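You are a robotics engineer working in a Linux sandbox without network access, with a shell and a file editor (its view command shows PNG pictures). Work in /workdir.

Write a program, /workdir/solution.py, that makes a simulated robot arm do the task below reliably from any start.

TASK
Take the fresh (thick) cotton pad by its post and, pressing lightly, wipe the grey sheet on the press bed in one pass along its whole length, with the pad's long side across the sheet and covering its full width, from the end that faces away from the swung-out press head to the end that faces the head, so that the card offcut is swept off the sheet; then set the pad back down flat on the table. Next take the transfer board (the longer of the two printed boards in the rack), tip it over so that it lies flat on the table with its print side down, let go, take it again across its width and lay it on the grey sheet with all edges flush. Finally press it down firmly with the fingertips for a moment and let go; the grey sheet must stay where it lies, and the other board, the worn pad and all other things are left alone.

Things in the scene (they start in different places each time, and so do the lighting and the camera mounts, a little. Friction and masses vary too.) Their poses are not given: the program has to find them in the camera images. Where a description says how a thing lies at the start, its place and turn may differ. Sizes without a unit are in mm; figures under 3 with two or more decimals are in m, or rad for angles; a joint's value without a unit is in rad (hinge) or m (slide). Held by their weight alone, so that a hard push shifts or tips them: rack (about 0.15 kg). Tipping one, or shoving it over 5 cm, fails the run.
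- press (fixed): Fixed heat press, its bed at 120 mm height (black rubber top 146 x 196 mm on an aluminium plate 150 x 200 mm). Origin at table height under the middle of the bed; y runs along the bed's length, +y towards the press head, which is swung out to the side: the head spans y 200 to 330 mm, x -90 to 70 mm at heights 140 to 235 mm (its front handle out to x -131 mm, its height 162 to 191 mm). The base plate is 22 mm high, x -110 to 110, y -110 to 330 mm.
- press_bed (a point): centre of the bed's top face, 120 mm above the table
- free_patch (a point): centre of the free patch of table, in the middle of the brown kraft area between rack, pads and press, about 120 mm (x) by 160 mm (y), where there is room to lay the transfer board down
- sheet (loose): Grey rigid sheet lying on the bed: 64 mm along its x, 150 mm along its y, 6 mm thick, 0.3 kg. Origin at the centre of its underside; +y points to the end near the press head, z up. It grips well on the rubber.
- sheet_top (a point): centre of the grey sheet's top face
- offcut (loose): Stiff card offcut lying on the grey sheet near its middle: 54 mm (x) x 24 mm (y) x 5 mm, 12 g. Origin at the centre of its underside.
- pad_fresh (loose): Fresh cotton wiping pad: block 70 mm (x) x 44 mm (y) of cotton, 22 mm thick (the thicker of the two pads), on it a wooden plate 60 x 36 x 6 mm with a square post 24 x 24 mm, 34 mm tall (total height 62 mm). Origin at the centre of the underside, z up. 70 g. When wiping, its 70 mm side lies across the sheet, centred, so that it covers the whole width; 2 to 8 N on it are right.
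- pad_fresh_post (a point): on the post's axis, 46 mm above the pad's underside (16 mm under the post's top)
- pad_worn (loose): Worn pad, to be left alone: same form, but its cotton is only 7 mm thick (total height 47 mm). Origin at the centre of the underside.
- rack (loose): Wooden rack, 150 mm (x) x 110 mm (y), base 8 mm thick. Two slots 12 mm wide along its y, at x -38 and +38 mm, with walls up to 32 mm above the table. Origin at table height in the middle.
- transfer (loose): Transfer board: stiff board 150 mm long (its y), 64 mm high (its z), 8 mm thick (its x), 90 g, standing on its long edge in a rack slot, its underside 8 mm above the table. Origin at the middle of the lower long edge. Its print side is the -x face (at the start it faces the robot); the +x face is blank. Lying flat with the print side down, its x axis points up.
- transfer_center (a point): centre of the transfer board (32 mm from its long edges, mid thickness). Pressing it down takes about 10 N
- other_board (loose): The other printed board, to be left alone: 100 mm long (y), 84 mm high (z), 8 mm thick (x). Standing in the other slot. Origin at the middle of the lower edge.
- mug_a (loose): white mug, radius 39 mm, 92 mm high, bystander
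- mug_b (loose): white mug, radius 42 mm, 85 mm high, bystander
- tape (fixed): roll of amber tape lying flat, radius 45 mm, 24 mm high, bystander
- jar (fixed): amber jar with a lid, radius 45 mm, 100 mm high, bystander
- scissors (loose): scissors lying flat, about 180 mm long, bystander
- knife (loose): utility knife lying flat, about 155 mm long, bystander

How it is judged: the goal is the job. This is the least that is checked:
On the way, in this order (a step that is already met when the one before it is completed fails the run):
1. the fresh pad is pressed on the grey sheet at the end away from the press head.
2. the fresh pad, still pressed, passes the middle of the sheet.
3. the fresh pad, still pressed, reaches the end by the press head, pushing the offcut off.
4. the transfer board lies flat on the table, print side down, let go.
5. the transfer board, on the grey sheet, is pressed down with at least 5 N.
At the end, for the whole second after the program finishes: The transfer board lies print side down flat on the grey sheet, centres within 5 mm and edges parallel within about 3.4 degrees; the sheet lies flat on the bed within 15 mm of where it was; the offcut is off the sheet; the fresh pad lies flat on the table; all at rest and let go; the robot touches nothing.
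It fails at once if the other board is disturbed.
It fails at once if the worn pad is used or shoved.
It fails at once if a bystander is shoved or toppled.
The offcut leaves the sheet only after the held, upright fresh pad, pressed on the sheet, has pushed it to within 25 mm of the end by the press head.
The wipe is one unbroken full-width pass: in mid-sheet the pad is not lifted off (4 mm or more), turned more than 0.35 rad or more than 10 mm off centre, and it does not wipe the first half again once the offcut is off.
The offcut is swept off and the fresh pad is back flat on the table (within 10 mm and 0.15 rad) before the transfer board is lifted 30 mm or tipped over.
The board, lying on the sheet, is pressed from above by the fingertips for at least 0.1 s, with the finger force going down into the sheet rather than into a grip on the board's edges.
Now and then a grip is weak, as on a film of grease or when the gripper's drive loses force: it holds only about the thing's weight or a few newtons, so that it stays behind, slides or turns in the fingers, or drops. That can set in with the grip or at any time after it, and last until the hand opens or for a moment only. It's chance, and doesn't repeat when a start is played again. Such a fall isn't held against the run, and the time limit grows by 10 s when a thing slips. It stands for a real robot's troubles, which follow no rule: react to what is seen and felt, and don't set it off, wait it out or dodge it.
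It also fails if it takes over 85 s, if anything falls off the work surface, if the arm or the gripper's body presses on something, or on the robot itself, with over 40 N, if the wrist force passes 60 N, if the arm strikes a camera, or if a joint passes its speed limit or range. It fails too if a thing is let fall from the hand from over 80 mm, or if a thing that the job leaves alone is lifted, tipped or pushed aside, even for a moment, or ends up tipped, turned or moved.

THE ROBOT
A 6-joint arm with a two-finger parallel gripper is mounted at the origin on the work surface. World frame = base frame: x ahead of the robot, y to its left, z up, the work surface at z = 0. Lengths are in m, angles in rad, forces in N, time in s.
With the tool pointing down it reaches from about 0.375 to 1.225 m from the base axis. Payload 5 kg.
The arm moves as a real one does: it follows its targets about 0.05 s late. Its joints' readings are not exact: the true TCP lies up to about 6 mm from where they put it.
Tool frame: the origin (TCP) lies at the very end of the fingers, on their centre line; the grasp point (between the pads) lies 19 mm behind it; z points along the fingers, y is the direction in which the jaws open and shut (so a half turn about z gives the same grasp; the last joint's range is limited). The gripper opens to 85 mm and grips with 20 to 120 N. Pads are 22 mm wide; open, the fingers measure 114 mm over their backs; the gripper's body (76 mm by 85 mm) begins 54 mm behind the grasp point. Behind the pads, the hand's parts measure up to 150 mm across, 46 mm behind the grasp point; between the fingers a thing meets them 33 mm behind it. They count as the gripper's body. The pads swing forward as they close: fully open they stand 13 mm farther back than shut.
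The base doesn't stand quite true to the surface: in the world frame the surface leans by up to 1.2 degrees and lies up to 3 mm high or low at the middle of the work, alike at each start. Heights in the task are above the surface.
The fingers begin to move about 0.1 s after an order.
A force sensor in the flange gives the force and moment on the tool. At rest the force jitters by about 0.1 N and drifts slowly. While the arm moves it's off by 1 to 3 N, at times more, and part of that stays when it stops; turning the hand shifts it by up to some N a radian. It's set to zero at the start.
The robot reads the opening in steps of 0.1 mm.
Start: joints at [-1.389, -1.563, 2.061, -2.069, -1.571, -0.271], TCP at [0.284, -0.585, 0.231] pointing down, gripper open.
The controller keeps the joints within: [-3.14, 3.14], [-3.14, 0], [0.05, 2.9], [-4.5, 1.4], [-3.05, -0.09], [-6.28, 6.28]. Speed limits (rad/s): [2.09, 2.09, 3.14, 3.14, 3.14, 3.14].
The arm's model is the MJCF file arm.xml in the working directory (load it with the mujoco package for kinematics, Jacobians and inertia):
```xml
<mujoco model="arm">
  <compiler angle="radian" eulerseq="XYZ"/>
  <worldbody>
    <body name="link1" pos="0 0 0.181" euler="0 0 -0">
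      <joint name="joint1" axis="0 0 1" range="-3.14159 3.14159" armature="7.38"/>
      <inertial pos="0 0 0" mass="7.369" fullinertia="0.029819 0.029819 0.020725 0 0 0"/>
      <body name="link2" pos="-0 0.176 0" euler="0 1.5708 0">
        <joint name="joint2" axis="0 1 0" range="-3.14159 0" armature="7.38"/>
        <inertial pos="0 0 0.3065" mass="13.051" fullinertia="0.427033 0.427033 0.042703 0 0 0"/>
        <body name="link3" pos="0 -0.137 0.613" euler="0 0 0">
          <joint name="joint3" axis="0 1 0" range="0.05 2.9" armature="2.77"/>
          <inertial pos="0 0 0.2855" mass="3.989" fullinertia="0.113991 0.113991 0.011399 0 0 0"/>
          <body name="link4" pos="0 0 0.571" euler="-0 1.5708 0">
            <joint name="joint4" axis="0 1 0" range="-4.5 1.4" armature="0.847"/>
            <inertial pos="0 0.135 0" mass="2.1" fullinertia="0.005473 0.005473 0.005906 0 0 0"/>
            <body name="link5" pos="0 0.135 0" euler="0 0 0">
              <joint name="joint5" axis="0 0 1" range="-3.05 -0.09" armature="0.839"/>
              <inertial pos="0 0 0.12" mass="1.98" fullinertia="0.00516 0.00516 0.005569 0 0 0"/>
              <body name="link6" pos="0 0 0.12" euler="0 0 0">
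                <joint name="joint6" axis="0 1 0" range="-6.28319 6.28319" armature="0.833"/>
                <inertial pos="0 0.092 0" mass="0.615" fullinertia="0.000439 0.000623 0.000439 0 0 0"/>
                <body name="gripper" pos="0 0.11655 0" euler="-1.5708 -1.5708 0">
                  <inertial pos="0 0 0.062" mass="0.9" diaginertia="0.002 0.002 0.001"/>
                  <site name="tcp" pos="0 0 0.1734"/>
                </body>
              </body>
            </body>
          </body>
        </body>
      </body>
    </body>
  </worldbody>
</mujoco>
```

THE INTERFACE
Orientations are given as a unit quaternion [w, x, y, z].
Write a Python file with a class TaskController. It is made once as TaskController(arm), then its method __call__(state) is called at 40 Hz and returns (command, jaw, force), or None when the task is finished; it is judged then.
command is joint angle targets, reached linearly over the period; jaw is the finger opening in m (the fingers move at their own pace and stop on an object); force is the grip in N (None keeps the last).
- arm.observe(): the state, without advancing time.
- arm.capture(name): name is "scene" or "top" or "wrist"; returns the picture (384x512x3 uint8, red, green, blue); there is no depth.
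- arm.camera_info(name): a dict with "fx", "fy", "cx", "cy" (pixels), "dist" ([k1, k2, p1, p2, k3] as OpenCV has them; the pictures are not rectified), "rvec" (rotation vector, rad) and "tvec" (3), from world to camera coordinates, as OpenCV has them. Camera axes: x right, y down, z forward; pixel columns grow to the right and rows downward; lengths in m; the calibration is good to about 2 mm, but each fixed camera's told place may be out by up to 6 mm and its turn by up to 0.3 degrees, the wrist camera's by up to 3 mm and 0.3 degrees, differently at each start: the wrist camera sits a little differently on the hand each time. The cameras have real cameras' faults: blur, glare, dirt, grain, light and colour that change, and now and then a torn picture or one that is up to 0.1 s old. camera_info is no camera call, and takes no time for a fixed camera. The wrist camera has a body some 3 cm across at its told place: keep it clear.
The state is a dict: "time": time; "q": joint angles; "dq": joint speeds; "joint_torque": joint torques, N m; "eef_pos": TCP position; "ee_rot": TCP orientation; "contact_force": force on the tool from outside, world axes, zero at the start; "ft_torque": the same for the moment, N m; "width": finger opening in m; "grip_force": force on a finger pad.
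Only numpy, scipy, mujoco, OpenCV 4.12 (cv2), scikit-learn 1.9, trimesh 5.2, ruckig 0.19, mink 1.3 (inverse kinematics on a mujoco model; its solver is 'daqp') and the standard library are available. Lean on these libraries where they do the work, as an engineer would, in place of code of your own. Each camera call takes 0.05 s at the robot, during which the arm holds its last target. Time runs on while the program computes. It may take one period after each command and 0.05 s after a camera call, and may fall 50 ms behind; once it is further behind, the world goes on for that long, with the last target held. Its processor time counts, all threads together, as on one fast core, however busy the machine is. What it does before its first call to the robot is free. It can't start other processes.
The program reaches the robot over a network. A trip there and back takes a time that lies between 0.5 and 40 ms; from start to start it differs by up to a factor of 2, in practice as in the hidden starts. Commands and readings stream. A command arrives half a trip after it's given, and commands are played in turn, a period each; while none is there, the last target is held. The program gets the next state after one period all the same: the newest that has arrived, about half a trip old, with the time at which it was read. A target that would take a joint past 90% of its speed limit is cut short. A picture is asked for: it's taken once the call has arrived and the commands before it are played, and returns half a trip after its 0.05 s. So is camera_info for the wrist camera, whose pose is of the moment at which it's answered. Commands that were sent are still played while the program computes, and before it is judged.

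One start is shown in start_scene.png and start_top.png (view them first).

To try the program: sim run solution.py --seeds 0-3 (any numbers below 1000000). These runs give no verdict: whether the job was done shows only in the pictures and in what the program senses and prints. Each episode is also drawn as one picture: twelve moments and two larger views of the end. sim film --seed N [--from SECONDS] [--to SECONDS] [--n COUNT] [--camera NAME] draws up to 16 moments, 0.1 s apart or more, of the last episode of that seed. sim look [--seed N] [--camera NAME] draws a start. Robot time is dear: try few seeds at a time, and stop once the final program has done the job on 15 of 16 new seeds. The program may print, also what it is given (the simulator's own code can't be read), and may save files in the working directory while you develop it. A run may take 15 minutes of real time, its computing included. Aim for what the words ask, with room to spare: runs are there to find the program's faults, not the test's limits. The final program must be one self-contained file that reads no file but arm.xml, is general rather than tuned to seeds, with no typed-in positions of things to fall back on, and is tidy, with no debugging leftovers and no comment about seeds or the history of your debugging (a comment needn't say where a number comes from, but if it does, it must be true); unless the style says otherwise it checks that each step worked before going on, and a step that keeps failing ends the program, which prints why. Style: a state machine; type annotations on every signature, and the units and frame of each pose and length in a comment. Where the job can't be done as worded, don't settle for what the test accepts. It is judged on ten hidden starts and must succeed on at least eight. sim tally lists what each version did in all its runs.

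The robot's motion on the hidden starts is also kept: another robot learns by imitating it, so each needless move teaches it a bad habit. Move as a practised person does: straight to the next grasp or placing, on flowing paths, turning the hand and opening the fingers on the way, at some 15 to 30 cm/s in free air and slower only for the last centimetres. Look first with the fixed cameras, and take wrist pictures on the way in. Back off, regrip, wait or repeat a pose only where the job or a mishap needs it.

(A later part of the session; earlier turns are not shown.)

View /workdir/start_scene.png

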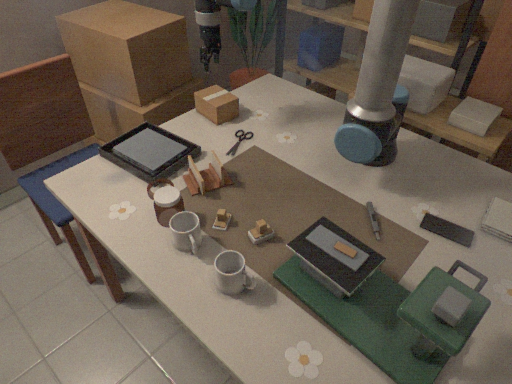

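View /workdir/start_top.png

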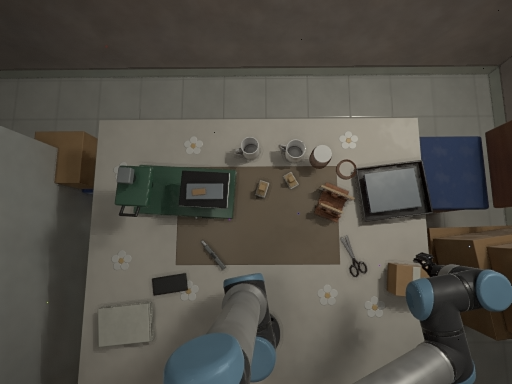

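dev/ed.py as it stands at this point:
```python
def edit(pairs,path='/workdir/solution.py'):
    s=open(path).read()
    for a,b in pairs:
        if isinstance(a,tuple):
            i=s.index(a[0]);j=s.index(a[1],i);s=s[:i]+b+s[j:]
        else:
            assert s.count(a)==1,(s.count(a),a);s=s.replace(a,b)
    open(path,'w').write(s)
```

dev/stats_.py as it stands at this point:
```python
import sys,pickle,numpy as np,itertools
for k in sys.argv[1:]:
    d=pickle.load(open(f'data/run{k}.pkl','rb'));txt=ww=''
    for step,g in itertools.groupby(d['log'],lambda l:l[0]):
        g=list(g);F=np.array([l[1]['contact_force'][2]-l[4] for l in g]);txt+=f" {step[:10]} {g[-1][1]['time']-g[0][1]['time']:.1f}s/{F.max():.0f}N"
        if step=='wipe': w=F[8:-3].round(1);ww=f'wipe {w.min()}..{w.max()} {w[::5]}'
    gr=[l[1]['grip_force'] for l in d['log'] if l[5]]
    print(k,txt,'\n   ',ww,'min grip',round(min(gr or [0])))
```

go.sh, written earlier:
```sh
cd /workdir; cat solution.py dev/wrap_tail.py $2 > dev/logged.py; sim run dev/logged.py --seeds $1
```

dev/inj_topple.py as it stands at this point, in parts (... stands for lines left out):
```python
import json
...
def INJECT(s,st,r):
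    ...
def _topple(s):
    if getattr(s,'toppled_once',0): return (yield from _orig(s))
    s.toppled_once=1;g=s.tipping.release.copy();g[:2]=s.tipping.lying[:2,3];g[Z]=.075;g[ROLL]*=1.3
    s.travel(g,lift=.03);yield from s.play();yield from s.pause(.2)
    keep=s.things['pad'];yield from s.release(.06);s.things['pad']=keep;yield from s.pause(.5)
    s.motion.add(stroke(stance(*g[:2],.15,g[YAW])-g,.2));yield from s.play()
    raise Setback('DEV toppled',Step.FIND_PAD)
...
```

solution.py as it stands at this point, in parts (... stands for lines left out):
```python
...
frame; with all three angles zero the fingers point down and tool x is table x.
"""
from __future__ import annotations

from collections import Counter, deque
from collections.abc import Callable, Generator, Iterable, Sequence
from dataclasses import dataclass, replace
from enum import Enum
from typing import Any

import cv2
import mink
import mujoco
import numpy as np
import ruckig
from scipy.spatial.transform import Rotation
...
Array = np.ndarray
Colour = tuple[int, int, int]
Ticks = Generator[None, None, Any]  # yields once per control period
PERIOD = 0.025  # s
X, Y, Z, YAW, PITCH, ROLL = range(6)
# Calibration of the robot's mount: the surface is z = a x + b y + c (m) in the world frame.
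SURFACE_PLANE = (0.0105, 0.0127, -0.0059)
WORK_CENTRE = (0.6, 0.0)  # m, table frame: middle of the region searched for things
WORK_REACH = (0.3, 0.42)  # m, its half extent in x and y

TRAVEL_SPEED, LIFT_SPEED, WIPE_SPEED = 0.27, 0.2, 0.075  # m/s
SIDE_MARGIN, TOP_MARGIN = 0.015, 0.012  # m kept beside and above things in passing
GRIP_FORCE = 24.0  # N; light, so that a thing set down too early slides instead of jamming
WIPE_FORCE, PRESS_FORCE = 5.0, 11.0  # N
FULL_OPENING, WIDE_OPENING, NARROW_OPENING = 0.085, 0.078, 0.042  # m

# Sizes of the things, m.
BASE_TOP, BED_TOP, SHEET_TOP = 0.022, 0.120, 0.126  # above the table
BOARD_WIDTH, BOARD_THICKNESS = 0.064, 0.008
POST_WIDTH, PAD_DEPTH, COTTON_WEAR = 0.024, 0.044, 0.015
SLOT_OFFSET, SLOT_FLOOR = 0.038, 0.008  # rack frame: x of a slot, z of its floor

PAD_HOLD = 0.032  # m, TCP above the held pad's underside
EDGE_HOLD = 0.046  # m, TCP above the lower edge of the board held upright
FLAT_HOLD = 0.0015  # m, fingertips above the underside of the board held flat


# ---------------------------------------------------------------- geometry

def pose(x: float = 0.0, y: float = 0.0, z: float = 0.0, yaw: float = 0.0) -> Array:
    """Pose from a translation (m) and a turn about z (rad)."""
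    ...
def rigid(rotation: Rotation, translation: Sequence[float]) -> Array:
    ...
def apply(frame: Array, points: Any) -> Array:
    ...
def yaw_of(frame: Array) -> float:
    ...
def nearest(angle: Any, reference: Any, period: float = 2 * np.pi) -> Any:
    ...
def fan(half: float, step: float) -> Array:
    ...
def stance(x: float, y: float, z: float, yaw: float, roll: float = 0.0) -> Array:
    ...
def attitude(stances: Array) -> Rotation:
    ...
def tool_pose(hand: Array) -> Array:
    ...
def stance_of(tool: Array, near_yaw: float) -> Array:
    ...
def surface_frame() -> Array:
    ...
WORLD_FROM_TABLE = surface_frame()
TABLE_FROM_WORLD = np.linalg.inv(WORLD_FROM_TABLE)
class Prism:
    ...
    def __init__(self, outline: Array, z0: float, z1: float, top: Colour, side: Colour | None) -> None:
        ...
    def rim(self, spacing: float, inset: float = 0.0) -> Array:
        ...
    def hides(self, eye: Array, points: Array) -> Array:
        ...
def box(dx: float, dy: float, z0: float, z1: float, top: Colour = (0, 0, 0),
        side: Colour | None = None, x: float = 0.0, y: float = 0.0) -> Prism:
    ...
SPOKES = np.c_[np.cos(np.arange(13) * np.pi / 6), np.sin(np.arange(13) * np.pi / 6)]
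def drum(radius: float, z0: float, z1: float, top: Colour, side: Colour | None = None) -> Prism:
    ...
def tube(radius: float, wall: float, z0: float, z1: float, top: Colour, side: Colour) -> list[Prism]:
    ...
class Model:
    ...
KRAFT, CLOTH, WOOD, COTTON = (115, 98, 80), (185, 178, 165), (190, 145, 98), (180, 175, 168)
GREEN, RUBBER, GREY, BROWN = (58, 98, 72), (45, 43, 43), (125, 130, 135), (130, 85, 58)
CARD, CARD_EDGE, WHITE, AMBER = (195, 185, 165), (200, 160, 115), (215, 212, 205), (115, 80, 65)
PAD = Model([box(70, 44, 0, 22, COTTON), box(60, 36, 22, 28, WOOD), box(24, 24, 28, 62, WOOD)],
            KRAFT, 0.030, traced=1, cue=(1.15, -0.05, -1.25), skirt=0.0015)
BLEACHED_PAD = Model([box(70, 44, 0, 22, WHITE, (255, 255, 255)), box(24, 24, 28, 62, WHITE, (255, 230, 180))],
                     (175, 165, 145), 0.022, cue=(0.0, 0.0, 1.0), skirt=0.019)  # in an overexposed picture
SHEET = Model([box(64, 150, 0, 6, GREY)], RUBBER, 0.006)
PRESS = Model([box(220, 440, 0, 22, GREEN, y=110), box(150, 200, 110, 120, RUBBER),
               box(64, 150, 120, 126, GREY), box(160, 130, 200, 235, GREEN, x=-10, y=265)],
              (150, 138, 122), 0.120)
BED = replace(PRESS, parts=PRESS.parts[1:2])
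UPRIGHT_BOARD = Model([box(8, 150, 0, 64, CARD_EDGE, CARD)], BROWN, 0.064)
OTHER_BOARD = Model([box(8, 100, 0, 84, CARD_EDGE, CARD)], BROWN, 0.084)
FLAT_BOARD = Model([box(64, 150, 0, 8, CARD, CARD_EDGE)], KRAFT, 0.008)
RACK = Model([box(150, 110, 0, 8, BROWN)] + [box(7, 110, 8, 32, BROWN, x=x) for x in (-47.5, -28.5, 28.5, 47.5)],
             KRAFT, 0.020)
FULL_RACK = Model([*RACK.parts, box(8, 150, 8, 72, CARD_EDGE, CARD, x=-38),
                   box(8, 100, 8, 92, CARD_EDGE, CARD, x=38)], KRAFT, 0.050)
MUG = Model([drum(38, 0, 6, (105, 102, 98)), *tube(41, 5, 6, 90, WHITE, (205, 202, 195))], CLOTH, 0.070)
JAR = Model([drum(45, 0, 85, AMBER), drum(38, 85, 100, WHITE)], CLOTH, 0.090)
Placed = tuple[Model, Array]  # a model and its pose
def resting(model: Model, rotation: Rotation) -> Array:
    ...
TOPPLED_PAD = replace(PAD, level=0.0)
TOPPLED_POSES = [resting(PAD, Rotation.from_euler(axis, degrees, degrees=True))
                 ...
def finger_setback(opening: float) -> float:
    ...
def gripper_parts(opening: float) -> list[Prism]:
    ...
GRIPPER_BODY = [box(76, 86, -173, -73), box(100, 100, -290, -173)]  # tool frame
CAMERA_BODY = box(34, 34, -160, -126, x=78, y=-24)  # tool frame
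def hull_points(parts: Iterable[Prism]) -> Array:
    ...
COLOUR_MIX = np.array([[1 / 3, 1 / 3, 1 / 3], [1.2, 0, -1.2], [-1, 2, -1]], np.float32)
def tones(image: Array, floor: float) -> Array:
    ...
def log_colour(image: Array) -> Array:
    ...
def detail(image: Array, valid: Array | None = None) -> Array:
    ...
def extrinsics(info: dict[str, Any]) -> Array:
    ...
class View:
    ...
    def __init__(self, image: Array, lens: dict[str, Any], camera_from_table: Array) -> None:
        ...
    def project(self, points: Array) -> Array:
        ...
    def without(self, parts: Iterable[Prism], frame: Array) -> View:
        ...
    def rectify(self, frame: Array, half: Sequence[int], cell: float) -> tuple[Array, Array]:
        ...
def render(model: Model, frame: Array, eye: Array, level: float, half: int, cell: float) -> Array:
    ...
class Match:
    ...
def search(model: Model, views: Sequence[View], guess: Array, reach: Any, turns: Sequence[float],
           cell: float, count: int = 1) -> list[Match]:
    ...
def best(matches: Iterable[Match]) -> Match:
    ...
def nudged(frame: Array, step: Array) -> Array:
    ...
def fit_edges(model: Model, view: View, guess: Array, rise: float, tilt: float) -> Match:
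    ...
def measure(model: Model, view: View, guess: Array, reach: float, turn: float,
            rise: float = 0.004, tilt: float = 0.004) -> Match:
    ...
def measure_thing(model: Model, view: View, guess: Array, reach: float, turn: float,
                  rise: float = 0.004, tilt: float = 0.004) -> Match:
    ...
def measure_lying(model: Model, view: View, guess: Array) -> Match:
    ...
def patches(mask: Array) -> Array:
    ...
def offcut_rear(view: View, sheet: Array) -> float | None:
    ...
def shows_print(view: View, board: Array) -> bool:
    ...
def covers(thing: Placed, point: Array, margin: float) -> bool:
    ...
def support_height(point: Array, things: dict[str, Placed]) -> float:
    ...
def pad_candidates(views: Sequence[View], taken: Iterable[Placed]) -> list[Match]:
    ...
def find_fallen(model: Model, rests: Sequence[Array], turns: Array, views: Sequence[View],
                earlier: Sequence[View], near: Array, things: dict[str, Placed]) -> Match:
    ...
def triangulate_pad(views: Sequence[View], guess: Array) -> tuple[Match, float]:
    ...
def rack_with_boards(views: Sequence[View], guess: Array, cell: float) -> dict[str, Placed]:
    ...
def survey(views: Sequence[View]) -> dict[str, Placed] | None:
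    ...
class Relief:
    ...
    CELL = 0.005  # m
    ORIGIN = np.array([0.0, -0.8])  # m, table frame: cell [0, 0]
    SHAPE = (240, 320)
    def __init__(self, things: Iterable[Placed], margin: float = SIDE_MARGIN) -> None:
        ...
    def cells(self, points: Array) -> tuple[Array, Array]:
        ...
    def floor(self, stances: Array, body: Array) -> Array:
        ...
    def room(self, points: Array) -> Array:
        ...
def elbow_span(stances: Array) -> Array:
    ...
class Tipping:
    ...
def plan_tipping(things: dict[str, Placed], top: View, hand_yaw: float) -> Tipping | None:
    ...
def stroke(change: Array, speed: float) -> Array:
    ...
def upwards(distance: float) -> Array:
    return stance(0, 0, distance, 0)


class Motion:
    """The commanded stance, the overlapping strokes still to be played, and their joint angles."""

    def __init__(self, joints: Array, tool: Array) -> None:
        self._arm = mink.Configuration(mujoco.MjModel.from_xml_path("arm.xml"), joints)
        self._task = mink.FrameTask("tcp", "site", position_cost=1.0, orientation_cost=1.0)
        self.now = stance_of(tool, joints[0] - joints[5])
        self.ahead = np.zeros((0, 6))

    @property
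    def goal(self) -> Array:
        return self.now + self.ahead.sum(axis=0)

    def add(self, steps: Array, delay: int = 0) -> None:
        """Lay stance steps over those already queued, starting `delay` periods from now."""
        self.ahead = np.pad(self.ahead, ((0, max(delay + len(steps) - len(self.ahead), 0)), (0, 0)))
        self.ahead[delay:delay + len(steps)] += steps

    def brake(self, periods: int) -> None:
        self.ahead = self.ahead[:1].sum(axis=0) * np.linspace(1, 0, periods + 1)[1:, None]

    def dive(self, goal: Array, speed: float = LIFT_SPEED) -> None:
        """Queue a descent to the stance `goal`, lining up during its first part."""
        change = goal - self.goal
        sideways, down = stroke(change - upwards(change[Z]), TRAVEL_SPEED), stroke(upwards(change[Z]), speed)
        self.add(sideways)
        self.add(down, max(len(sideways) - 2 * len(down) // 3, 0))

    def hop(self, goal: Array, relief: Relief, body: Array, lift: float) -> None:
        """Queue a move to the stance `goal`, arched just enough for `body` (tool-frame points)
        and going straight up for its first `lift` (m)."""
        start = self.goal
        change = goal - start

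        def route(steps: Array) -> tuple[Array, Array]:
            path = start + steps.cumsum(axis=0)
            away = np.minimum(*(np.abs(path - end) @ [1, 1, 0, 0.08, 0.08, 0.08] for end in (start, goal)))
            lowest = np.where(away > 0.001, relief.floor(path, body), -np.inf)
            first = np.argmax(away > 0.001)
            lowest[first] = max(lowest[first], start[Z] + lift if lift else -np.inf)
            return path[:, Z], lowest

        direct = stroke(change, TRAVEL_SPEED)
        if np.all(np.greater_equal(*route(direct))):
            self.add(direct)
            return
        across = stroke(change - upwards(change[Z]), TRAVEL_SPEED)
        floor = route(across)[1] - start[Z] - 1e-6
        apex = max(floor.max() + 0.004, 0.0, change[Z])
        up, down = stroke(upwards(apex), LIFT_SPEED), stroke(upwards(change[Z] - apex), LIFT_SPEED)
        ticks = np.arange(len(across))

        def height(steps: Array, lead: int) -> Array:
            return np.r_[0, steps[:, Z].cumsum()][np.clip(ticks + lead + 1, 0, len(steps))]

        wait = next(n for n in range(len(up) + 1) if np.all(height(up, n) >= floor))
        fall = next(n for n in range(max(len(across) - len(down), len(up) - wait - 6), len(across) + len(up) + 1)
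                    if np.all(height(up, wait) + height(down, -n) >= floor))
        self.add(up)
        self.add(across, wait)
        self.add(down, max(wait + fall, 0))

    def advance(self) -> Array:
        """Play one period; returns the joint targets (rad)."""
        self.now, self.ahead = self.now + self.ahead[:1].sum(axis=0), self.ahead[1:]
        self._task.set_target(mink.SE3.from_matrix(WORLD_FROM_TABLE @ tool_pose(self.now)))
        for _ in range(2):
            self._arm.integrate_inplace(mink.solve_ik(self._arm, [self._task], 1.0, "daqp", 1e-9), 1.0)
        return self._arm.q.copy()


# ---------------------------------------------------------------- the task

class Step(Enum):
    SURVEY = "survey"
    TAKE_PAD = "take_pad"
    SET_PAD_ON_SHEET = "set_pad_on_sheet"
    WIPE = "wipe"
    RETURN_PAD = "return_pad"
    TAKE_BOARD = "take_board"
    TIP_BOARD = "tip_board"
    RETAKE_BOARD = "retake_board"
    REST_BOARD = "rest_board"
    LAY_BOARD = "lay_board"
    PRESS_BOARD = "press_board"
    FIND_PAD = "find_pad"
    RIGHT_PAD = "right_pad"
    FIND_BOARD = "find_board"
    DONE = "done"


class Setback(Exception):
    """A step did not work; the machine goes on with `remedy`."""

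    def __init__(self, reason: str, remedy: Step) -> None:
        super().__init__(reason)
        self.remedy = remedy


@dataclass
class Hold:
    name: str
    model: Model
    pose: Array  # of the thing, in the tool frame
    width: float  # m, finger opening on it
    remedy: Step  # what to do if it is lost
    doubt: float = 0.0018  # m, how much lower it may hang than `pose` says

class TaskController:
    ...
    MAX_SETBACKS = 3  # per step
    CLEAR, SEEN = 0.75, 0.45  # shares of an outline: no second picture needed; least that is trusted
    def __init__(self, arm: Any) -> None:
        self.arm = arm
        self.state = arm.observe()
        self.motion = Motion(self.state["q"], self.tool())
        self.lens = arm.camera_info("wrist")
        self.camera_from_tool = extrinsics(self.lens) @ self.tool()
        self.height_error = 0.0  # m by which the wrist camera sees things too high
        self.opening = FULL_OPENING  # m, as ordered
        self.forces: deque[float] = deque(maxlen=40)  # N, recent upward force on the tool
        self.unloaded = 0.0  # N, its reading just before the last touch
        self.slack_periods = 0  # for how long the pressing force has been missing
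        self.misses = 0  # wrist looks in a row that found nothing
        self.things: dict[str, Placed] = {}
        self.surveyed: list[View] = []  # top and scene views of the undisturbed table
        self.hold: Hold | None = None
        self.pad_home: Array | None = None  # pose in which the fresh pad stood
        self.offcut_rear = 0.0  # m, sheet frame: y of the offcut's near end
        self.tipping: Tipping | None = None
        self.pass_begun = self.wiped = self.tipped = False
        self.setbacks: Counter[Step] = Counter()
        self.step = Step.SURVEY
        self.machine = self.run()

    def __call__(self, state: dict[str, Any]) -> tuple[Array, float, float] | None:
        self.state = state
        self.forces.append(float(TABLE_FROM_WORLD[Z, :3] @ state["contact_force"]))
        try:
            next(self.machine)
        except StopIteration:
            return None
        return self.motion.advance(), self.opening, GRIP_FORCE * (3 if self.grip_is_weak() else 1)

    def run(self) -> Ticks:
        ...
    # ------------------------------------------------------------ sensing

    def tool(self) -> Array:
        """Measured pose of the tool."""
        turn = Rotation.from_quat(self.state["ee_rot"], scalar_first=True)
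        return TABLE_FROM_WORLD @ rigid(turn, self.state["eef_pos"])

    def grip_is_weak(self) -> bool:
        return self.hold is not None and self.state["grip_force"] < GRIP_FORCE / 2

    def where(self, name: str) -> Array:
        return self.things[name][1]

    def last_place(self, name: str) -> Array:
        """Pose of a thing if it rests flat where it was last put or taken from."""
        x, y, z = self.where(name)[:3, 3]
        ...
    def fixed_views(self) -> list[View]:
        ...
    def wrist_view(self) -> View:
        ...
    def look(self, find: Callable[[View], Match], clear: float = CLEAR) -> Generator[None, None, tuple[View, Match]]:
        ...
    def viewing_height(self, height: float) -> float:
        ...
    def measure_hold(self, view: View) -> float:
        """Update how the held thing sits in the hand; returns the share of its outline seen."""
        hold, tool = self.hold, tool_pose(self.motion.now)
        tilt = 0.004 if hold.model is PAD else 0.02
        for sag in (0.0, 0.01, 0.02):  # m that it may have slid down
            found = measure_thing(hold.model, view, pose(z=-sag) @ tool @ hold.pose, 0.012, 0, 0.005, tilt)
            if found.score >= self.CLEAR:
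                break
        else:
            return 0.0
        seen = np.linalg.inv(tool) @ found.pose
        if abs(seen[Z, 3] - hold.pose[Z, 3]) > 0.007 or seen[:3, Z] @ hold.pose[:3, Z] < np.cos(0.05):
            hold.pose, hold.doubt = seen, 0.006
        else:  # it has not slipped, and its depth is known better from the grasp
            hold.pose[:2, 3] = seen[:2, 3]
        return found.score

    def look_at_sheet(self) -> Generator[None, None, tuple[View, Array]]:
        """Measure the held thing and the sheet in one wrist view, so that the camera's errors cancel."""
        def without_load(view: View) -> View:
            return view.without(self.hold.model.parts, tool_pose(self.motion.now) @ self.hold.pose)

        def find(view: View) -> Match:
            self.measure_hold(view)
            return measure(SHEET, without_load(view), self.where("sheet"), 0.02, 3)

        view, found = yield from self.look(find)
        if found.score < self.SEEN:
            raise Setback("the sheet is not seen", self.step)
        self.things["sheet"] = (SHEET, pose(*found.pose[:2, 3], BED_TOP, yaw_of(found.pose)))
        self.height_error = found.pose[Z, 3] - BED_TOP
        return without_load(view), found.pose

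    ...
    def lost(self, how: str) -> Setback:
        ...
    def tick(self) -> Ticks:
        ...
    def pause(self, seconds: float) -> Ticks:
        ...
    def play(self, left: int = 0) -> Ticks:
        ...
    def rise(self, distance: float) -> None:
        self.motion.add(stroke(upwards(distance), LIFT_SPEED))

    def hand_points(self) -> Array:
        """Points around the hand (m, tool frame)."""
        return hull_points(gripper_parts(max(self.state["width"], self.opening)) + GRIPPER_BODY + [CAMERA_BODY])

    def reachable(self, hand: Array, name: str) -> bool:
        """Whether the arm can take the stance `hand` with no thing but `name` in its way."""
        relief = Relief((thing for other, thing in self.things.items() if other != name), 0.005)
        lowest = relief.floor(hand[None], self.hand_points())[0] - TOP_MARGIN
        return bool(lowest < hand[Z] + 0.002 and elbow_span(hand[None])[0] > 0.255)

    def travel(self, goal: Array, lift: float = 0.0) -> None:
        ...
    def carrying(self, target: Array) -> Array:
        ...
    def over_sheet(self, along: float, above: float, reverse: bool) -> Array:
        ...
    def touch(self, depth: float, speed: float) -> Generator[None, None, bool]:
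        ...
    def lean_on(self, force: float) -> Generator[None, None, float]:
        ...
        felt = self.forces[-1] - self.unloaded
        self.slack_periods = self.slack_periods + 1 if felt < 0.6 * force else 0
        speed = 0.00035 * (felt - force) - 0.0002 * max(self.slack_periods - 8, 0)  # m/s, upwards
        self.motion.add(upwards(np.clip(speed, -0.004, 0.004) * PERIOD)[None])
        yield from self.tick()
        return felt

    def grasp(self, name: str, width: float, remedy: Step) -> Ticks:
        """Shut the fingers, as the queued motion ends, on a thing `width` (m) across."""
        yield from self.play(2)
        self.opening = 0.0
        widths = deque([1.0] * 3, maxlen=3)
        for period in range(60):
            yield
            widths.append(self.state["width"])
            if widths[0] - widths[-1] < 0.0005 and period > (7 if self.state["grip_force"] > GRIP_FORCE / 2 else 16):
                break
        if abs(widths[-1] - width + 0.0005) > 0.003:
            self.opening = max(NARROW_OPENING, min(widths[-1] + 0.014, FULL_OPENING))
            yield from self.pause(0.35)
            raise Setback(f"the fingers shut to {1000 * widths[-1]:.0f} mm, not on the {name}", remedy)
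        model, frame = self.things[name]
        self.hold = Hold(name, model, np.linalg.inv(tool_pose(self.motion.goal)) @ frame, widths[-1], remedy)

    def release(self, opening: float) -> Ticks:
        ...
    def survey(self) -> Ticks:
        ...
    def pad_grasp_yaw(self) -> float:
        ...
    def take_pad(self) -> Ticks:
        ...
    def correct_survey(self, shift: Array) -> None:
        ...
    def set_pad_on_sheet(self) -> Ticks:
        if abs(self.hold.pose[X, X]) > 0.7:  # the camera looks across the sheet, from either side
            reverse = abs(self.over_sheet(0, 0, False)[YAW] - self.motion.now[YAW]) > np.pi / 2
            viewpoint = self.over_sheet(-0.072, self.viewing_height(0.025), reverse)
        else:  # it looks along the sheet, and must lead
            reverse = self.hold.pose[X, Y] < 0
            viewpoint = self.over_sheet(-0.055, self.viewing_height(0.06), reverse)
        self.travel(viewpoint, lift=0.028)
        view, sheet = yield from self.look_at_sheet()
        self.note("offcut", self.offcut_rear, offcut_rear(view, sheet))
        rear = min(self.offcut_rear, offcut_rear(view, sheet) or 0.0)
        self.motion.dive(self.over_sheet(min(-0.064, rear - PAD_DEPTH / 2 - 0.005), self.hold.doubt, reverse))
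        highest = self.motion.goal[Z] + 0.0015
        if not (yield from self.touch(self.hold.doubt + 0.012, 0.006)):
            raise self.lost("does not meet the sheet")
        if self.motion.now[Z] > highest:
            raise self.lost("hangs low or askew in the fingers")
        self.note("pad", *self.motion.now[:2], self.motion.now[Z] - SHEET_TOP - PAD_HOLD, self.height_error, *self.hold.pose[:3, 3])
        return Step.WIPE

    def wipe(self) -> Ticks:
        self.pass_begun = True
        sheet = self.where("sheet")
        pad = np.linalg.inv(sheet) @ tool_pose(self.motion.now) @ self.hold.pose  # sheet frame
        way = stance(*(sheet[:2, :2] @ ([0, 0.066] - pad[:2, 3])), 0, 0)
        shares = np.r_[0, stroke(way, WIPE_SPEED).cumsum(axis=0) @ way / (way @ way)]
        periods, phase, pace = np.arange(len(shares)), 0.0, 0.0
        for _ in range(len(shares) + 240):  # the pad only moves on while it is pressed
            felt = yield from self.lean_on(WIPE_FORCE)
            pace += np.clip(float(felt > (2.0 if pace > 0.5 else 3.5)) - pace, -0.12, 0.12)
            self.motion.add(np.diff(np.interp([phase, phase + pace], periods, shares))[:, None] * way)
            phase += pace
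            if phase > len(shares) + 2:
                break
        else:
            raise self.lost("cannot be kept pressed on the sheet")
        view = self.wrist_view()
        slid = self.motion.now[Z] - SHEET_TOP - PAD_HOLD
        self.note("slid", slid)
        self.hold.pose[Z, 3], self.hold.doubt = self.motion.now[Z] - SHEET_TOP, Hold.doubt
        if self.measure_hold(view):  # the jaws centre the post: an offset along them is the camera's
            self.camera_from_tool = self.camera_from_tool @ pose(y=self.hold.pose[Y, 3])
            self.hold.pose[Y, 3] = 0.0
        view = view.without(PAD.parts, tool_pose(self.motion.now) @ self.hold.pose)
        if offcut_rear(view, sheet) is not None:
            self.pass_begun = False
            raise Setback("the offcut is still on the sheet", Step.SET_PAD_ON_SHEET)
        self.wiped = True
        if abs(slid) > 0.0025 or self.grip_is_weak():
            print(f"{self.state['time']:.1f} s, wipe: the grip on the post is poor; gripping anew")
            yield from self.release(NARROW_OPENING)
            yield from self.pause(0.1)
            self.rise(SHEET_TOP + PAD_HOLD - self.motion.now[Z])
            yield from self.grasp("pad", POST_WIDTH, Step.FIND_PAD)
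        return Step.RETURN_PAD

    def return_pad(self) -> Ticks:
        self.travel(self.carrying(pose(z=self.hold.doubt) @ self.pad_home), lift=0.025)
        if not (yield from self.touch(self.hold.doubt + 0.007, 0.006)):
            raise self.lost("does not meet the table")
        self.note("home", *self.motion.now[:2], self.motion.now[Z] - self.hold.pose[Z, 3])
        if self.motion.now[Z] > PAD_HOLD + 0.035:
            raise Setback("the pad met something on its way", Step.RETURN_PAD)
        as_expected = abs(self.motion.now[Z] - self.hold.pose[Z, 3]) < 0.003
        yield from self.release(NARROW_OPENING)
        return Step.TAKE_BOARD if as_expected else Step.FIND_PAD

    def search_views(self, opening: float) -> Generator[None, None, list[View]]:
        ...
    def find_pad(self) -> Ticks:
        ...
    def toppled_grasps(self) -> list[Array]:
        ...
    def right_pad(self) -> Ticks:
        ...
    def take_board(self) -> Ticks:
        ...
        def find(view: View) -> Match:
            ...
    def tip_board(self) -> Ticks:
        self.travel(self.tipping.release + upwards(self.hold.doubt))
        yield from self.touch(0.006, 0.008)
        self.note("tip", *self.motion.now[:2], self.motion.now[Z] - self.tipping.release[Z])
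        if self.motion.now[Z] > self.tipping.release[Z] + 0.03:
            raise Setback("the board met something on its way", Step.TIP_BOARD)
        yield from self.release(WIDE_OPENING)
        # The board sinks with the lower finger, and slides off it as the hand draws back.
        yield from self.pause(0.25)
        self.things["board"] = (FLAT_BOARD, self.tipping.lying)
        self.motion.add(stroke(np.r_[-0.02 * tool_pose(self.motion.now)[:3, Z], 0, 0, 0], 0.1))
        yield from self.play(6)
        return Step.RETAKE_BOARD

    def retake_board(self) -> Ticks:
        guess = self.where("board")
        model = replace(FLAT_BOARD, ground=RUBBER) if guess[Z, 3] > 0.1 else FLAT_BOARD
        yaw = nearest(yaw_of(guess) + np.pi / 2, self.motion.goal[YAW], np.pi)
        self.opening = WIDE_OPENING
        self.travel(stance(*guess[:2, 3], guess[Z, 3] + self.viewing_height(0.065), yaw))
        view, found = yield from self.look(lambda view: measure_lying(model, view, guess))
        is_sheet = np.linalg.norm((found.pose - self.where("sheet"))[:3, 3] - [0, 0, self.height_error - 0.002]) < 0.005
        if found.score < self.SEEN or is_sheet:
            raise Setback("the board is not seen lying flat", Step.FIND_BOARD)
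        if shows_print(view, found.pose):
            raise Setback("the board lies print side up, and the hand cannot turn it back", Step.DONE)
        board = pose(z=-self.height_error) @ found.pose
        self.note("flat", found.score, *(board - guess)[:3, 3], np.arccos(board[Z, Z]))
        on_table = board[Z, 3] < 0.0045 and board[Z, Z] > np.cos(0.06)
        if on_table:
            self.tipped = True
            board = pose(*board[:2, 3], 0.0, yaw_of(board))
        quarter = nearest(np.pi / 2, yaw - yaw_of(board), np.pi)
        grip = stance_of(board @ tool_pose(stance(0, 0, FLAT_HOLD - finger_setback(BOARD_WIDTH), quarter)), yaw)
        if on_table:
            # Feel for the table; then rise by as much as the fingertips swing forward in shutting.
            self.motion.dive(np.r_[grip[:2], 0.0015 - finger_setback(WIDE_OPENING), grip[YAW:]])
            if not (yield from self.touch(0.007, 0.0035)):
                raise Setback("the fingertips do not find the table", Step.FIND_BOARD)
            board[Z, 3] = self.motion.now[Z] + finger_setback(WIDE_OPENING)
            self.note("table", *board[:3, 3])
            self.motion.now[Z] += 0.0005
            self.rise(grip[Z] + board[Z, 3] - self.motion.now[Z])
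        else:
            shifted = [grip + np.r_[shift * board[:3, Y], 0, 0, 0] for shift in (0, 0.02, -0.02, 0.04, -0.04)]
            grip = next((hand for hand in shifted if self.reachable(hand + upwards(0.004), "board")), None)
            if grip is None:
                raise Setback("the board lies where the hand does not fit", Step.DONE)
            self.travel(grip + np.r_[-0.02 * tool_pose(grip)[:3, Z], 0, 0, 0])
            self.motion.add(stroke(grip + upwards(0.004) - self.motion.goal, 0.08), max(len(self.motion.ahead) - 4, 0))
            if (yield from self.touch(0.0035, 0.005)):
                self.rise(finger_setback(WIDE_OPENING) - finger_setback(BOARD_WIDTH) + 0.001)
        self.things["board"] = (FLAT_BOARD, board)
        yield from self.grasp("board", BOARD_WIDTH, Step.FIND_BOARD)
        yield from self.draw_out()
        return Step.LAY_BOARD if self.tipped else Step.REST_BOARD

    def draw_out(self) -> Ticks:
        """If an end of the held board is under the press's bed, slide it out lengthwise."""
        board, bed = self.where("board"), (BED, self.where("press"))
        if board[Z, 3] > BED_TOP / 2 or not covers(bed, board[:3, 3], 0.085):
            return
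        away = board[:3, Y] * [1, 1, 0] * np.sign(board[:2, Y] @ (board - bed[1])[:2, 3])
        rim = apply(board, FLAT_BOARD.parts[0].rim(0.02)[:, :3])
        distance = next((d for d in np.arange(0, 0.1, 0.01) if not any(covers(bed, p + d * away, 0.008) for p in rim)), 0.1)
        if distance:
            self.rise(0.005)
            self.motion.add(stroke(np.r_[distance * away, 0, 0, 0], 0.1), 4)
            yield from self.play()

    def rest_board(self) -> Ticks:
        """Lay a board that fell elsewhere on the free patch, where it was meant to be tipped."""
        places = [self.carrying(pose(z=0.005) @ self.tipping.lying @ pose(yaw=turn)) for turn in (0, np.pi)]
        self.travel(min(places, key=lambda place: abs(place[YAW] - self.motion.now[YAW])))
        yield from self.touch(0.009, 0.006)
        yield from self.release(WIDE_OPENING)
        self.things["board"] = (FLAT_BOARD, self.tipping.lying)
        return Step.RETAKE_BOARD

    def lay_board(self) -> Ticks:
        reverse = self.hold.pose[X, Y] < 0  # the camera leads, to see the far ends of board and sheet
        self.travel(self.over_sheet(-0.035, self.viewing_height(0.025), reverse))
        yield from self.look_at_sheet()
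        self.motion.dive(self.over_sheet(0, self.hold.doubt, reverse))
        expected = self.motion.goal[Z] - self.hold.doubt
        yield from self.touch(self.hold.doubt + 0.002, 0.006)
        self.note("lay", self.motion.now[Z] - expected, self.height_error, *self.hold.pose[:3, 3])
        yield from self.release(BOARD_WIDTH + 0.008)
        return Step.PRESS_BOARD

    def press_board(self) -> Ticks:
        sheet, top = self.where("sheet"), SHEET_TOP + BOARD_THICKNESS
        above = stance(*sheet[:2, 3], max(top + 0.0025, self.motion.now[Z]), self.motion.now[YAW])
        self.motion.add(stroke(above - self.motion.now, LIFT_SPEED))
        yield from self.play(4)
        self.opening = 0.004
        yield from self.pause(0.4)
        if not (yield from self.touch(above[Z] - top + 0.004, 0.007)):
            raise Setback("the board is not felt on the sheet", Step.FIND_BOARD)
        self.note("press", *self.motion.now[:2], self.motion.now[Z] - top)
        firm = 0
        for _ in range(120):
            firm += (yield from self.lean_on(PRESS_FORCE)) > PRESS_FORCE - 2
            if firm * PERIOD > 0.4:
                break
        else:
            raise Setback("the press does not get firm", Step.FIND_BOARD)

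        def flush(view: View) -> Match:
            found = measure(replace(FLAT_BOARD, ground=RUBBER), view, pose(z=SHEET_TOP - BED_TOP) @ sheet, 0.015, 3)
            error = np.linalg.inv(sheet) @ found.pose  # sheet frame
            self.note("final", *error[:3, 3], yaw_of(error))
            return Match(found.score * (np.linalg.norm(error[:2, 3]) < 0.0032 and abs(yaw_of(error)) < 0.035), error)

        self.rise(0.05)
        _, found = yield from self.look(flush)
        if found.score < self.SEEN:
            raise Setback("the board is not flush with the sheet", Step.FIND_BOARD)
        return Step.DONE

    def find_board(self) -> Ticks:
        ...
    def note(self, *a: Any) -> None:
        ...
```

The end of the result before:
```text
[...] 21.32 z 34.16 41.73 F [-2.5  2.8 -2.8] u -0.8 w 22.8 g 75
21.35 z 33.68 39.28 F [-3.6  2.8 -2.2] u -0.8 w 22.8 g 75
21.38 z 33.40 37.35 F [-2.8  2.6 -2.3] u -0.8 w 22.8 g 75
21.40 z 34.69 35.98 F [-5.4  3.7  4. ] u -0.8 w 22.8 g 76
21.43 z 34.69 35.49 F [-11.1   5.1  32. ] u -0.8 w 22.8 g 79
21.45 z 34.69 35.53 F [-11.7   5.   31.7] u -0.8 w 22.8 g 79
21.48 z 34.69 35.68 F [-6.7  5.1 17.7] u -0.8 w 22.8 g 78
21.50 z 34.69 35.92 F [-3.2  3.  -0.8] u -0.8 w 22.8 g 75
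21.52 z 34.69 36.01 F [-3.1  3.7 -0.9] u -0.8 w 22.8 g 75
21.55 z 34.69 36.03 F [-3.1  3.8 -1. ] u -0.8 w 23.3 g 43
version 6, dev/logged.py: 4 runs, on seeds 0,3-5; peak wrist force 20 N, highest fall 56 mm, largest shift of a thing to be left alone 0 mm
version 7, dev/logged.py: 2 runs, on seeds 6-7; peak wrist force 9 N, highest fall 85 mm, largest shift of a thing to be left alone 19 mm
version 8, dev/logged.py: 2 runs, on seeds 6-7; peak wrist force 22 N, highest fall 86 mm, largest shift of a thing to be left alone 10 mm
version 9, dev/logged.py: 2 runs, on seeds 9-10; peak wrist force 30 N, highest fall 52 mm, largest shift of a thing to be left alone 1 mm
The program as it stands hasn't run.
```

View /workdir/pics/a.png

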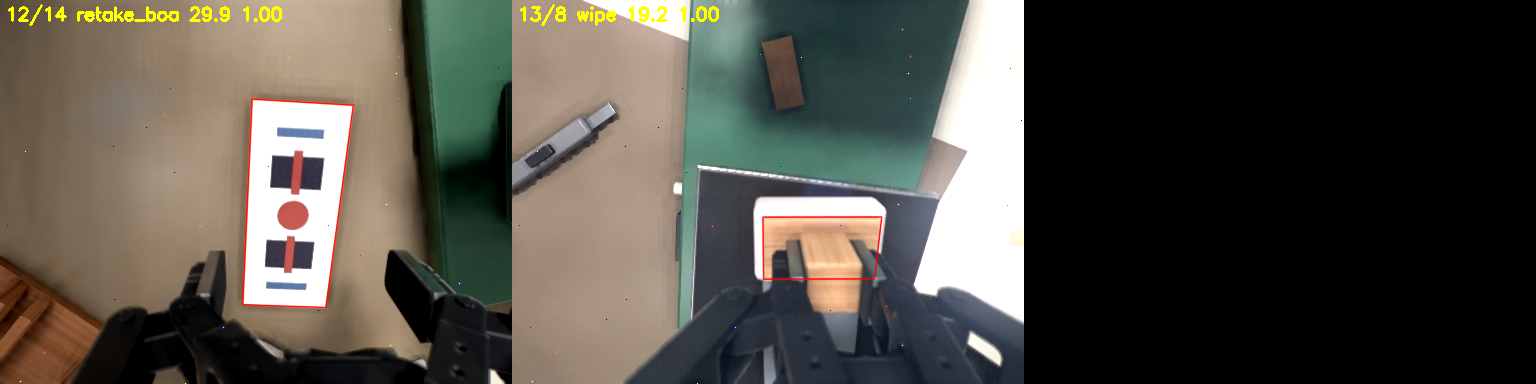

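```bash
cd /workdir; cat > dev/e9.py <<'E'
from ed import edit
edit([
('GRIP_FORCE * (3 if self.grip_is_weak() else 1)','self.grip'),
('''    def grip_is_weak(self) -> bool:
        return self.hold is not None and self.state["grip_force"] < GRIP_FORCE / 2

''',''),
('or self.grip_is_weak():','or self.state["grip_force"] < GRIP_FORCE / 2:'),
('GRIP_FORCE = 24.0','GRIP_FORCE = 21.0'),
('        self.opening = FULL_OPENING  # m, as ordered\n','        self.opening, self.grip = FULL_OPENING, GRIP_FORCE  # m and N, as ordered\n'),
('def grasp(self, name: str, width: float, remedy: Step) -> Ticks:','def grasp(self, name: str, width: float, remedy: Step, force: float = GRIP_FORCE) -> Ticks:'),
('        self.opening = 0.0\n        widths','        self.opening, self.grip = 0.0, force\n        widths'),
('    REST_BOARD =','    TURN_BOARD = "turn_board"\n    REST_BOARD ='),
(('        if shows_print(view, found.pose):','        board = pose(z=-self.height_error)'),''),
(('        if on_table:\n            self.tipped = True','        else:\n            shifted'),'''        if on_table:
            board = pose(*board[:2, 3], 0.0, yaw_of(board))
        self.things["board"] = (FLAT_BOARD, board)
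        if shows_print(view, found.pose):
            self.tipped = False
            if on_table and self.end_grasps():
                return Step.TURN_BOARD
            if self.rested:
                raise Setback("the board lies print side up, with no room to turn it over", Step.DONE)
        elif on_table:
            self.tipped = True
        quarter = nearest(np.pi / 2, yaw - yaw_of(board), np.pi)
        grip = stance_of(board @ tool_pose(stance(0, 0, FLAT_HOLD - finger_setback(BOARD_WIDTH), quarter)), yaw)
        if on_table and self.reachable(grip, "board", 0.008):
            self.motion.dive(np.r_[grip[:2], 0.0015 - finger_setback(WIDE_OPENING), grip[YAW:]])
            yield from self.feel_table(FLAT_HOLD)
'''),
('self.reachable(hand + upwards(0.004), "board")','self.reachable(hand, "board", 0.008)'),
('''        self.things["board"] = (FLAT_BOARD, board)
        yield from self.grasp("board", BOARD_WIDTH, Step.FIND_BOARD)
        yield from self.draw_out()''','''        yield from self.grasp("board", BOARD_WIDTH, Step.FIND_BOARD)
        yield from self.draw_out()'''),
('''    def reachable(self, hand: Array, name: str) -> bool:
        """Whether the arm can take the stance `hand` with no thing but `name` in its way."""''',
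'''    def reachable(self, hand: Array, name: str, allowance: float = 0.002) -> bool:
        """Whether the arm can take the stance `hand`, with no thing but `name` reaching more
        than `allowance` (m) into the hand's way."""'''),
('lowest < hand[Z] + 0.002','lowest < hand[Z] + allowance'),
('''    def draw_out(self)''','''    def feel_table(self, gap: float) -> Ticks:
        """Touch the table with the open fingers, then rise so that their tips, which swing forward
        in shutting on the flat board, end `gap` (m) above it."""
        expected = self.motion.goal[Z] - 0.0015
        if not (yield from self.touch(0.007, 0.0035)):
            raise Setback("the fingertips do not find the table", Step.FIND_BOARD)
        self.note("table", *self.motion.now[:2], self.motion.now[Z] - expected)
        self.things["board"] = (FLAT_BOARD, pose(z=self.motion.now[Z] - expected) @ self.where("board"))
        swing = (finger_setback(WIDE_OPENING) - finger_setback(BOARD_WIDTH)) * np.cos(self.motion.now[PITCH])
        self.motion.now[Z] += 0.0005
        self.rise(swing + gap - 0.0005)

    def end_grasps(self) -> list[Array]:
        """Reachable stances across an end of the lying board, the hand leaning outwards and its
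        open fingertips just above the table."""
        board, lean = self.where("board"), 0.75
        height = 0.011 * np.sin(lean) + 0.0015 - finger_setback(WIDE_OPENING) * np.cos(lean)
        reach = 0.060 - finger_setback(BOARD_WIDTH) * np.sin(lean)
        hands = [np.array([*apply(board, [0, end * reach, height]),
                           nearest(yaw_of(board) + end * side * np.pi / 2, self.motion.now[YAW]), side * lean, 0.0])
                 for side in (-1, 1) for end in (1, -1)]
        return [hand for hand in hands if abs(hand[YAW]) < 5.0 and self.reachable(hand, "board")]

    def turn_board(self) -> Ticks:
        """Turn a board that fell print side up end over end: stand it on its far end on the free
        patch, lean it past the upright and let it sink over."""
        grip = self.end_grasps()[0]
        self.travel(grip + upwards(0.025))
        self.motion.add(stroke(upwards(-0.025), 0.1), max(len(self.motion.ahead) - 4, 0))
        yield from self.feel_table(0.0008)
        yield from self.grasp("board", BOARD_WIDTH, Step.FIND_BOARD, 3 * GRIP_FORCE)
        side, patch = np.sign(grip[PITCH]), self.tipping.lying
        far_end = np.sign(self.where("board")[:2, Y] @ (self.where("board")[:2, 3] - grip[:2]))
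        foot = apply(self.hold.pose, [0, 0.075 * far_end, BOARD_THICKNESS])  # tool frame

        def standing(way: int, overturn: float) -> Array:
            """Stance with the board `overturn` (rad) past upright, falling along `way` * patch y."""
            yaw = nearest(yaw_of(patch) - way * side * np.pi / 2, grip[YAW])
            hand = np.array([0, 0, 0, yaw, grip[PITCH] - side * (np.pi / 2 + overturn), 0.0])
            hand[:3] = apply(patch, [0, -0.075 * way, 0]) - apply(tool_pose(hand), foot)
            return hand

        ways = [way for way in (1, -1) if abs(standing(way, 0)[YAW]) < 5.0 and self.reachable(standing(way, 0.35), "board")]
        if not ways:
            yield from self.release(WIDE_OPENING)
            raise Setback("there is no room to turn the board over", Step.DONE)
        way = max(ways, key=lambda way: elbow_span(standing(way, 0.35)[None])[0])
        self.travel(standing(way, 0.12) + upwards(0.004), lift=0.03)
        yield from self.touch(0.012, 0.006)
        self.motion.add(stroke(standing(way, 0.35) - standing(way, 0.12) + upwards(0.001), 0.08))
        yield from self.play()
        yield from self.release(FULL_OPENING)
        yield from self.pause(0.4)
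        self.things["board"] = (FLAT_BOARD, patch)
        return Step.FIND_BOARD

    def draw_out(self)'''),
('self.pass_begun = self.wiped = self.tipped = False','self.pass_begun = self.wiped = self.tipped = self.rested = False'),
('''        self.things["board"] = (FLAT_BOARD, self.tipping.lying)
        return Step.RETAKE_BOARD

    def lay_board''','''        self.things["board"], self.rested = (FLAT_BOARD, self.tipping.lying), True
        return Step.RETAKE_BOARD

    def lay_board'''),
])
E
(cd dev; python e9.py); cat > dev/inj_hard.py <<'E'
# topple the pad, hide a 15 mm slide before the return, and tip the board the wrong way
_orig=TaskController.set_pad_on_sheet
def _topple(s):
    if getattr(s,'toppled_once',0): return (yield from _orig(s))
    s.toppled_once=1;g=s.tipping.release.copy();g[:2]=s.tipping.lying[:2,3];g[Z]=.085;g[ROLL]*=1.2
    s.travel(g,lift=.03);yield from s.play()
    s.motion.add(stroke(np.r_[0,0,0,0,0,np.sign(g[ROLL])*.42],.2));yield from s.play();yield from s.pause(.2)
    keep=s.things['pad'];yield from s.release(.07);s.things['pad']=keep;yield from s.pause(.5)
    s.motion.add(stroke(stance(*g[:2],.15,g[YAW])-s.motion.now,.2));yield from s.play()
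    raise Setback('DEV toppled',Step.FIND_PAD)
TaskController.set_pad_on_sheet=_topple
_ret=TaskController.return_pad
def _slid(s):
    if not getattr(s,'slid_once',0):
        s.slid_once=1;keep=s.hold;yield from s.release(.035);s.rise(.015);yield from s.grasp('pad',POST_WIDTH,Step.FIND_PAD);s.hold=keep
    return (yield from _ret(s))
TaskController.return_pad=_slid
_take=TaskController.take_board
def _wrong(s):
    if not getattr(s,'wrong_once',0):
        s.wrong_once=1;s.tipping.grasp_yaw=nearest(s.tipping.grasp_yaw+np.pi,s.motion.now[YAW])
    return (yield from _take(s))
TaskController.take_board=_wrong
E
bash dev/go.sh 12-13 dev/inj_hard.py; python dev/stats_.py 14 15
```

```text
seed 12: ran (36.72 s, 2.85 s of it while the program computed)
  peaks (forces smoothed over 0.04 s; joint_speed as a share of its limit): {'wrist_N': 58.79, 'joint_speed': 0.62}
  printed:
        padlook [1000.0, 3.7, 1.2, -0.6]
    10.5 s, set_pad_on_sheet: DEV toppled
        stayed [0.0]
        standing [366.6, 437.0, -63.0, 0.0]
        toppled [202.9, 479.0, -90.0, 35.0, 0.0]
        padlook [1000.0, 0.4, 1.6, 0.4]
        offcut [13.0, 12.0]
        pad [539.9, 136.6, 0.2, 2.1, -0.2, 0.0, 32.0]
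        slid [-0.1]
        home [584.0, -21.9, 11.9]
        stayed [1000.0]
        rack [703.7, -3.3, -0.1, 7.3]
        tip [435.6, -53.9, -0.6]
        flat [1000.0, 1.9, 2.7, -1.1, 6.5]
        table [435.9, -57.4, -0.5]
        flat [1000.0, 1.9, 2.6, -1.3, 6.4]
    35.1 s, retake_board: the board lies print side up, with no room to turn it over
    giving up in retake_board: the board lies print side up, with no room to turn it over
        log 14
seed 13: stopped at 7.36 s: the arm or the gripper's body pressed on something with over 40 N (gripper body/arm wrist3 on press_c3) (7.36 s, 0.96 s of it while the program computed)
  peaks (forces smoothed over 0.04 s; joint_speed as a share of its limit): {'wrist_N': 56.69, 'joint_speed': 0.57}
  printed:
        padlook [1000.0, 1.2, -1.2, -0.4]
seed 12 drawn, picture: /workdir/pics/film_33_12.png
seed 13 drawn, picture: /workdir/pics/film_33_13.png
2 run
14  survey 0.0s/0N take_pad 4.2s/4N set_pad_on 5.5s/1N find_pad 0.3s/0N take_pad 4.2s/5N set_pad_on 2.4s/2N wipe 2.3s/9N return_pad 3.0s/67N find_pad 1.0s/1N take_board 3.3s/3N tip_board 3.4s/11N retake_boa 3.3s/23N rest_board 0.2s/10N retake_boa 1.1s/2N 
    wipe 2.1..5.7 [2.1 4.7 3.9 4.3 4.5 4.4 5.6 5.7 5.2 4.7 4.8 4.8 5.1 5.3 4.7 4.6 4.2] min grip 21
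Traceback (most recent call last):
  File "/workdir/dev/stats_.py", line 3, in <module>
    d=pickle.load(open(f'data/run{k}.pkl','rb'));txt=ww=''
                  ~~~~^^^^^^^^^^^^^^^^^^^^^^^^^
FileNotFoundError: [Errno 2] No such file or directory: 'data/run15.pkl'
```

```bash
cd /workdir; cat > dev/e10.py <<'E'
from ed import edit
edit([
('''    doubt: float = 0.0018  # m, how much lower it may hang than `pose` says
''','''    doubt: float = DOUBT  # m, how much lower it may hang than `pose` says
    seen_depth: float | None = None  # m, tool frame: z at which the camera sees it when it has not slid
'''),
('FLAT_HOLD = 0.0015','DOUBT = 0.0018  # m short of an expected contact at which the hand starts to creep\nFLAT_HOLD = 0.0015'),
(('        seen = np.linalg.inv(tool) @ found.pose\n        if abs(seen','    def look_at_sheet'),'''        seen = np.linalg.inv(tool) @ found.pose
        if seen[:3, Z] @ hold.pose[:3, Z] < np.cos(0.05):  # it has turned in the fingers
            hold.pose[:3, :3] = seen[:3, :3]
        hold.pose[:2, 3], hold.seen_depth = seen[:2, 3], seen[Z, 3]
        return found.score

    def allow_for_slide(self, expected: float, tolerance: float) -> None:
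        """If the held thing is seen deeper than at `expected` (m, tool z), it has slid down."""
        slide = 0.0 if self.hold.seen_depth is None else self.hold.seen_depth - expected
        self.note("slide", slide)
        if slide > tolerance:
            self.hold.pose[Z, 3] += slide
            self.hold.doubt = DOUBT + tolerance

'''),
('''        for sag in (0.0, 0.01, 0.02):  # m that it may have slid down''','''        hold.seen_depth = None
        for sag in (0.0, 0.01, 0.02):  # m that it may have slid down'''),
('''        self.height_error = found.pose[Z, 3] - BED_TOP
''','''        self.height_error = found.pose[Z, 3] - BED_TOP
        self.allow_for_slide(self.hold.pose[Z, 3] - self.height_error, 0.0035)
'''),
('''        highest = self.motion.goal[Z] + 0.0015
''',''),
('if self.motion.now[Z] > highest:','if self.motion.now[Z] > SHEET_TOP + PAD_HOLD + 0.0035:'),
('self.motion.now[Z] - SHEET_TOP, Hold.doubt','self.motion.now[Z] - SHEET_TOP, DOUBT'),
('''        self.travel(self.carrying(pose(z=self.hold.doubt) @ self.pad_home), lift=0.025)
        if not''','''        before = self.hold.seen_depth
        self.travel(self.carrying(pose(z=0.028) @ self.pad_home), lift=0.025)
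        yield from self.look(lambda view: Match(self.measure_hold(view), self.hold.pose))
        if before is None:
            self.allow_for_slide(self.hold.pose[Z, 3] - self.height_error, 0.0035)
        else:
            self.allow_for_slide(before, 0.0015)
        self.motion.dive(self.carrying(pose(z=self.hold.doubt) @ self.pad_home))
        if not'''),
('''        if self.motion.now[Z] > PAD_HOLD + 0.035:
            raise Setback("the pad met something on its way", Step.RETURN_PAD)
''',''),
(('    def end_grasps(self)','    def turn_board'),'''    def end_grasps(self, board: Array) -> list[Array]:
        """Reachable stances across an end of a board lying at the pose `board`, the hand leaning
        outwards and its open fingertips just above the table."""
        hands = []
        for lean, side, end in product((0.75, 0.55), (-1, 1), (1, -1)):
            height = 0.011 * np.sin(lean) + 0.0015 - finger_setback(WIDE_OPENING) * np.cos(lean)
            place = apply(board, [0, end * (0.060 - finger_setback(BOARD_WIDTH) * np.sin(lean)), height])
            hands.append(np.array([*place, nearest(yaw_of(board) + end * side * np.pi / 2, 0.0), side * lean, 0.0]))
        return [hand for hand in hands if self.reachable(hand, "board")]

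'''),
('from enum import Enum\n','from enum import Enum\nfrom itertools import product\n'),
('if on_table and self.end_grasps():','if on_table and self.end_grasps(board):'),
('grip = self.end_grasps()[0]','grip = self.end_grasps(self.where("board"))[0]'),
(('    def rest_board','    def lay_board'),'''    def rest_board(self) -> Ticks:
        """Lay a fallen board on the free patch, if possible so that it could be turned over there."""
        relief = Relief(thing for name, thing in self.things.items() if name != "board")
        turns = sorted(fan(165, 15), key=lambda turn: abs(yaw_of(np.linalg.inv(self.where("board")) @ pose(yaw=turn))))
        places = [place for place in (pose(*self.tipping.lying[:3, 3], turn) for turn in turns)
                  if relief.room(apply(place, hull_points(FLAT_BOARD.parts))[None])[0] > 0
                  and self.reachable(self.carrying(place), "board", 0.008)] + [self.tipping.lying]
        place = next((place for place in places if self.end_grasps(place)), places[0])
        self.travel(self.carrying(pose(z=0.004) @ place), lift=0.015)
        yield from self.touch(0.008, 0.006)
        yield from self.release(WIDE_OPENING)
        self.things["board"], self.rested = (FLAT_BOARD, place), True
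        return Step.RETAKE_BOARD

'''),
])
E
(cd dev; python e10.py); python - <<'E'
s=open('/workdir/dev/inj_hard.py').read()
i=s.index("    s.toppled_once=1");j=s.index("    raise Setback('DEV")
s=s[:i]+'''    s.toppled_once=1;L=s.tipping.lying;keep=s.things['pad']
    s.travel(s.carrying(L@pose(0,-.03,.002,0)),lift=.03);yield from s.touch(.005,.006);yield from s.release(.042);yield from s.pause(.2)
    s.rise(.05);yield from s.play();s.opening=.002;y=s.motion.now[YAW]
    for p in ((0,-.065,.085),(0,-.065,.052),(0,-.005,.052),(0,.02,.047),(0,.02,.13)):
        s.motion.add(stroke(stance(*apply(L,p),y)-s.motion.now,.1));yield from s.play()
    s.things['pad']=keep
'''+s[j:]
s+='''
_tip=TaskController.tip_board
def _low(s):
    if not getattr(s,'low_once',0):
        s.low_once=1;keep=s.hold;yield from s.release(.02);s.rise(.008);yield from s.grasp('board',.008,Step.FIND_BOARD);s.hold=keep
    return (yield from _tip(s))
TaskController.tip_board=_low
'''
open('/workdir/dev/inj_hard.py','w').write(s)
E
bash dev/go.sh 12 dev/inj_hard.py; python dev/stats_.py 15
```

```text
seed 12: stopped at 10.74 s: the force at the wrist passed 60 N (10.74 s, 0.96 s of it while the program computed)
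  peaks (forces smoothed over 0.04 s; joint_speed as a share of its limit): {'wrist_N': 60.21, 'joint_speed': 0.44}
  printed:
        padlook [1000.0, 3.7, 1.1, -0.7]
seed 12 drawn, picture: /workdir/pics/film_34_12.png
1 run
Traceback (most recent call last):
  File "/workdir/dev/stats_.py", line 3, in <module>
    d=pickle.load(open(f'data/run{k}.pkl','rb'));txt=ww=''
                  ~~~~^^^^^^^^^^^^^^^^^^^^^^^^^
FileNotFoundError: [Errno 2] No such file or directory: 'data/run15.pkl'
```

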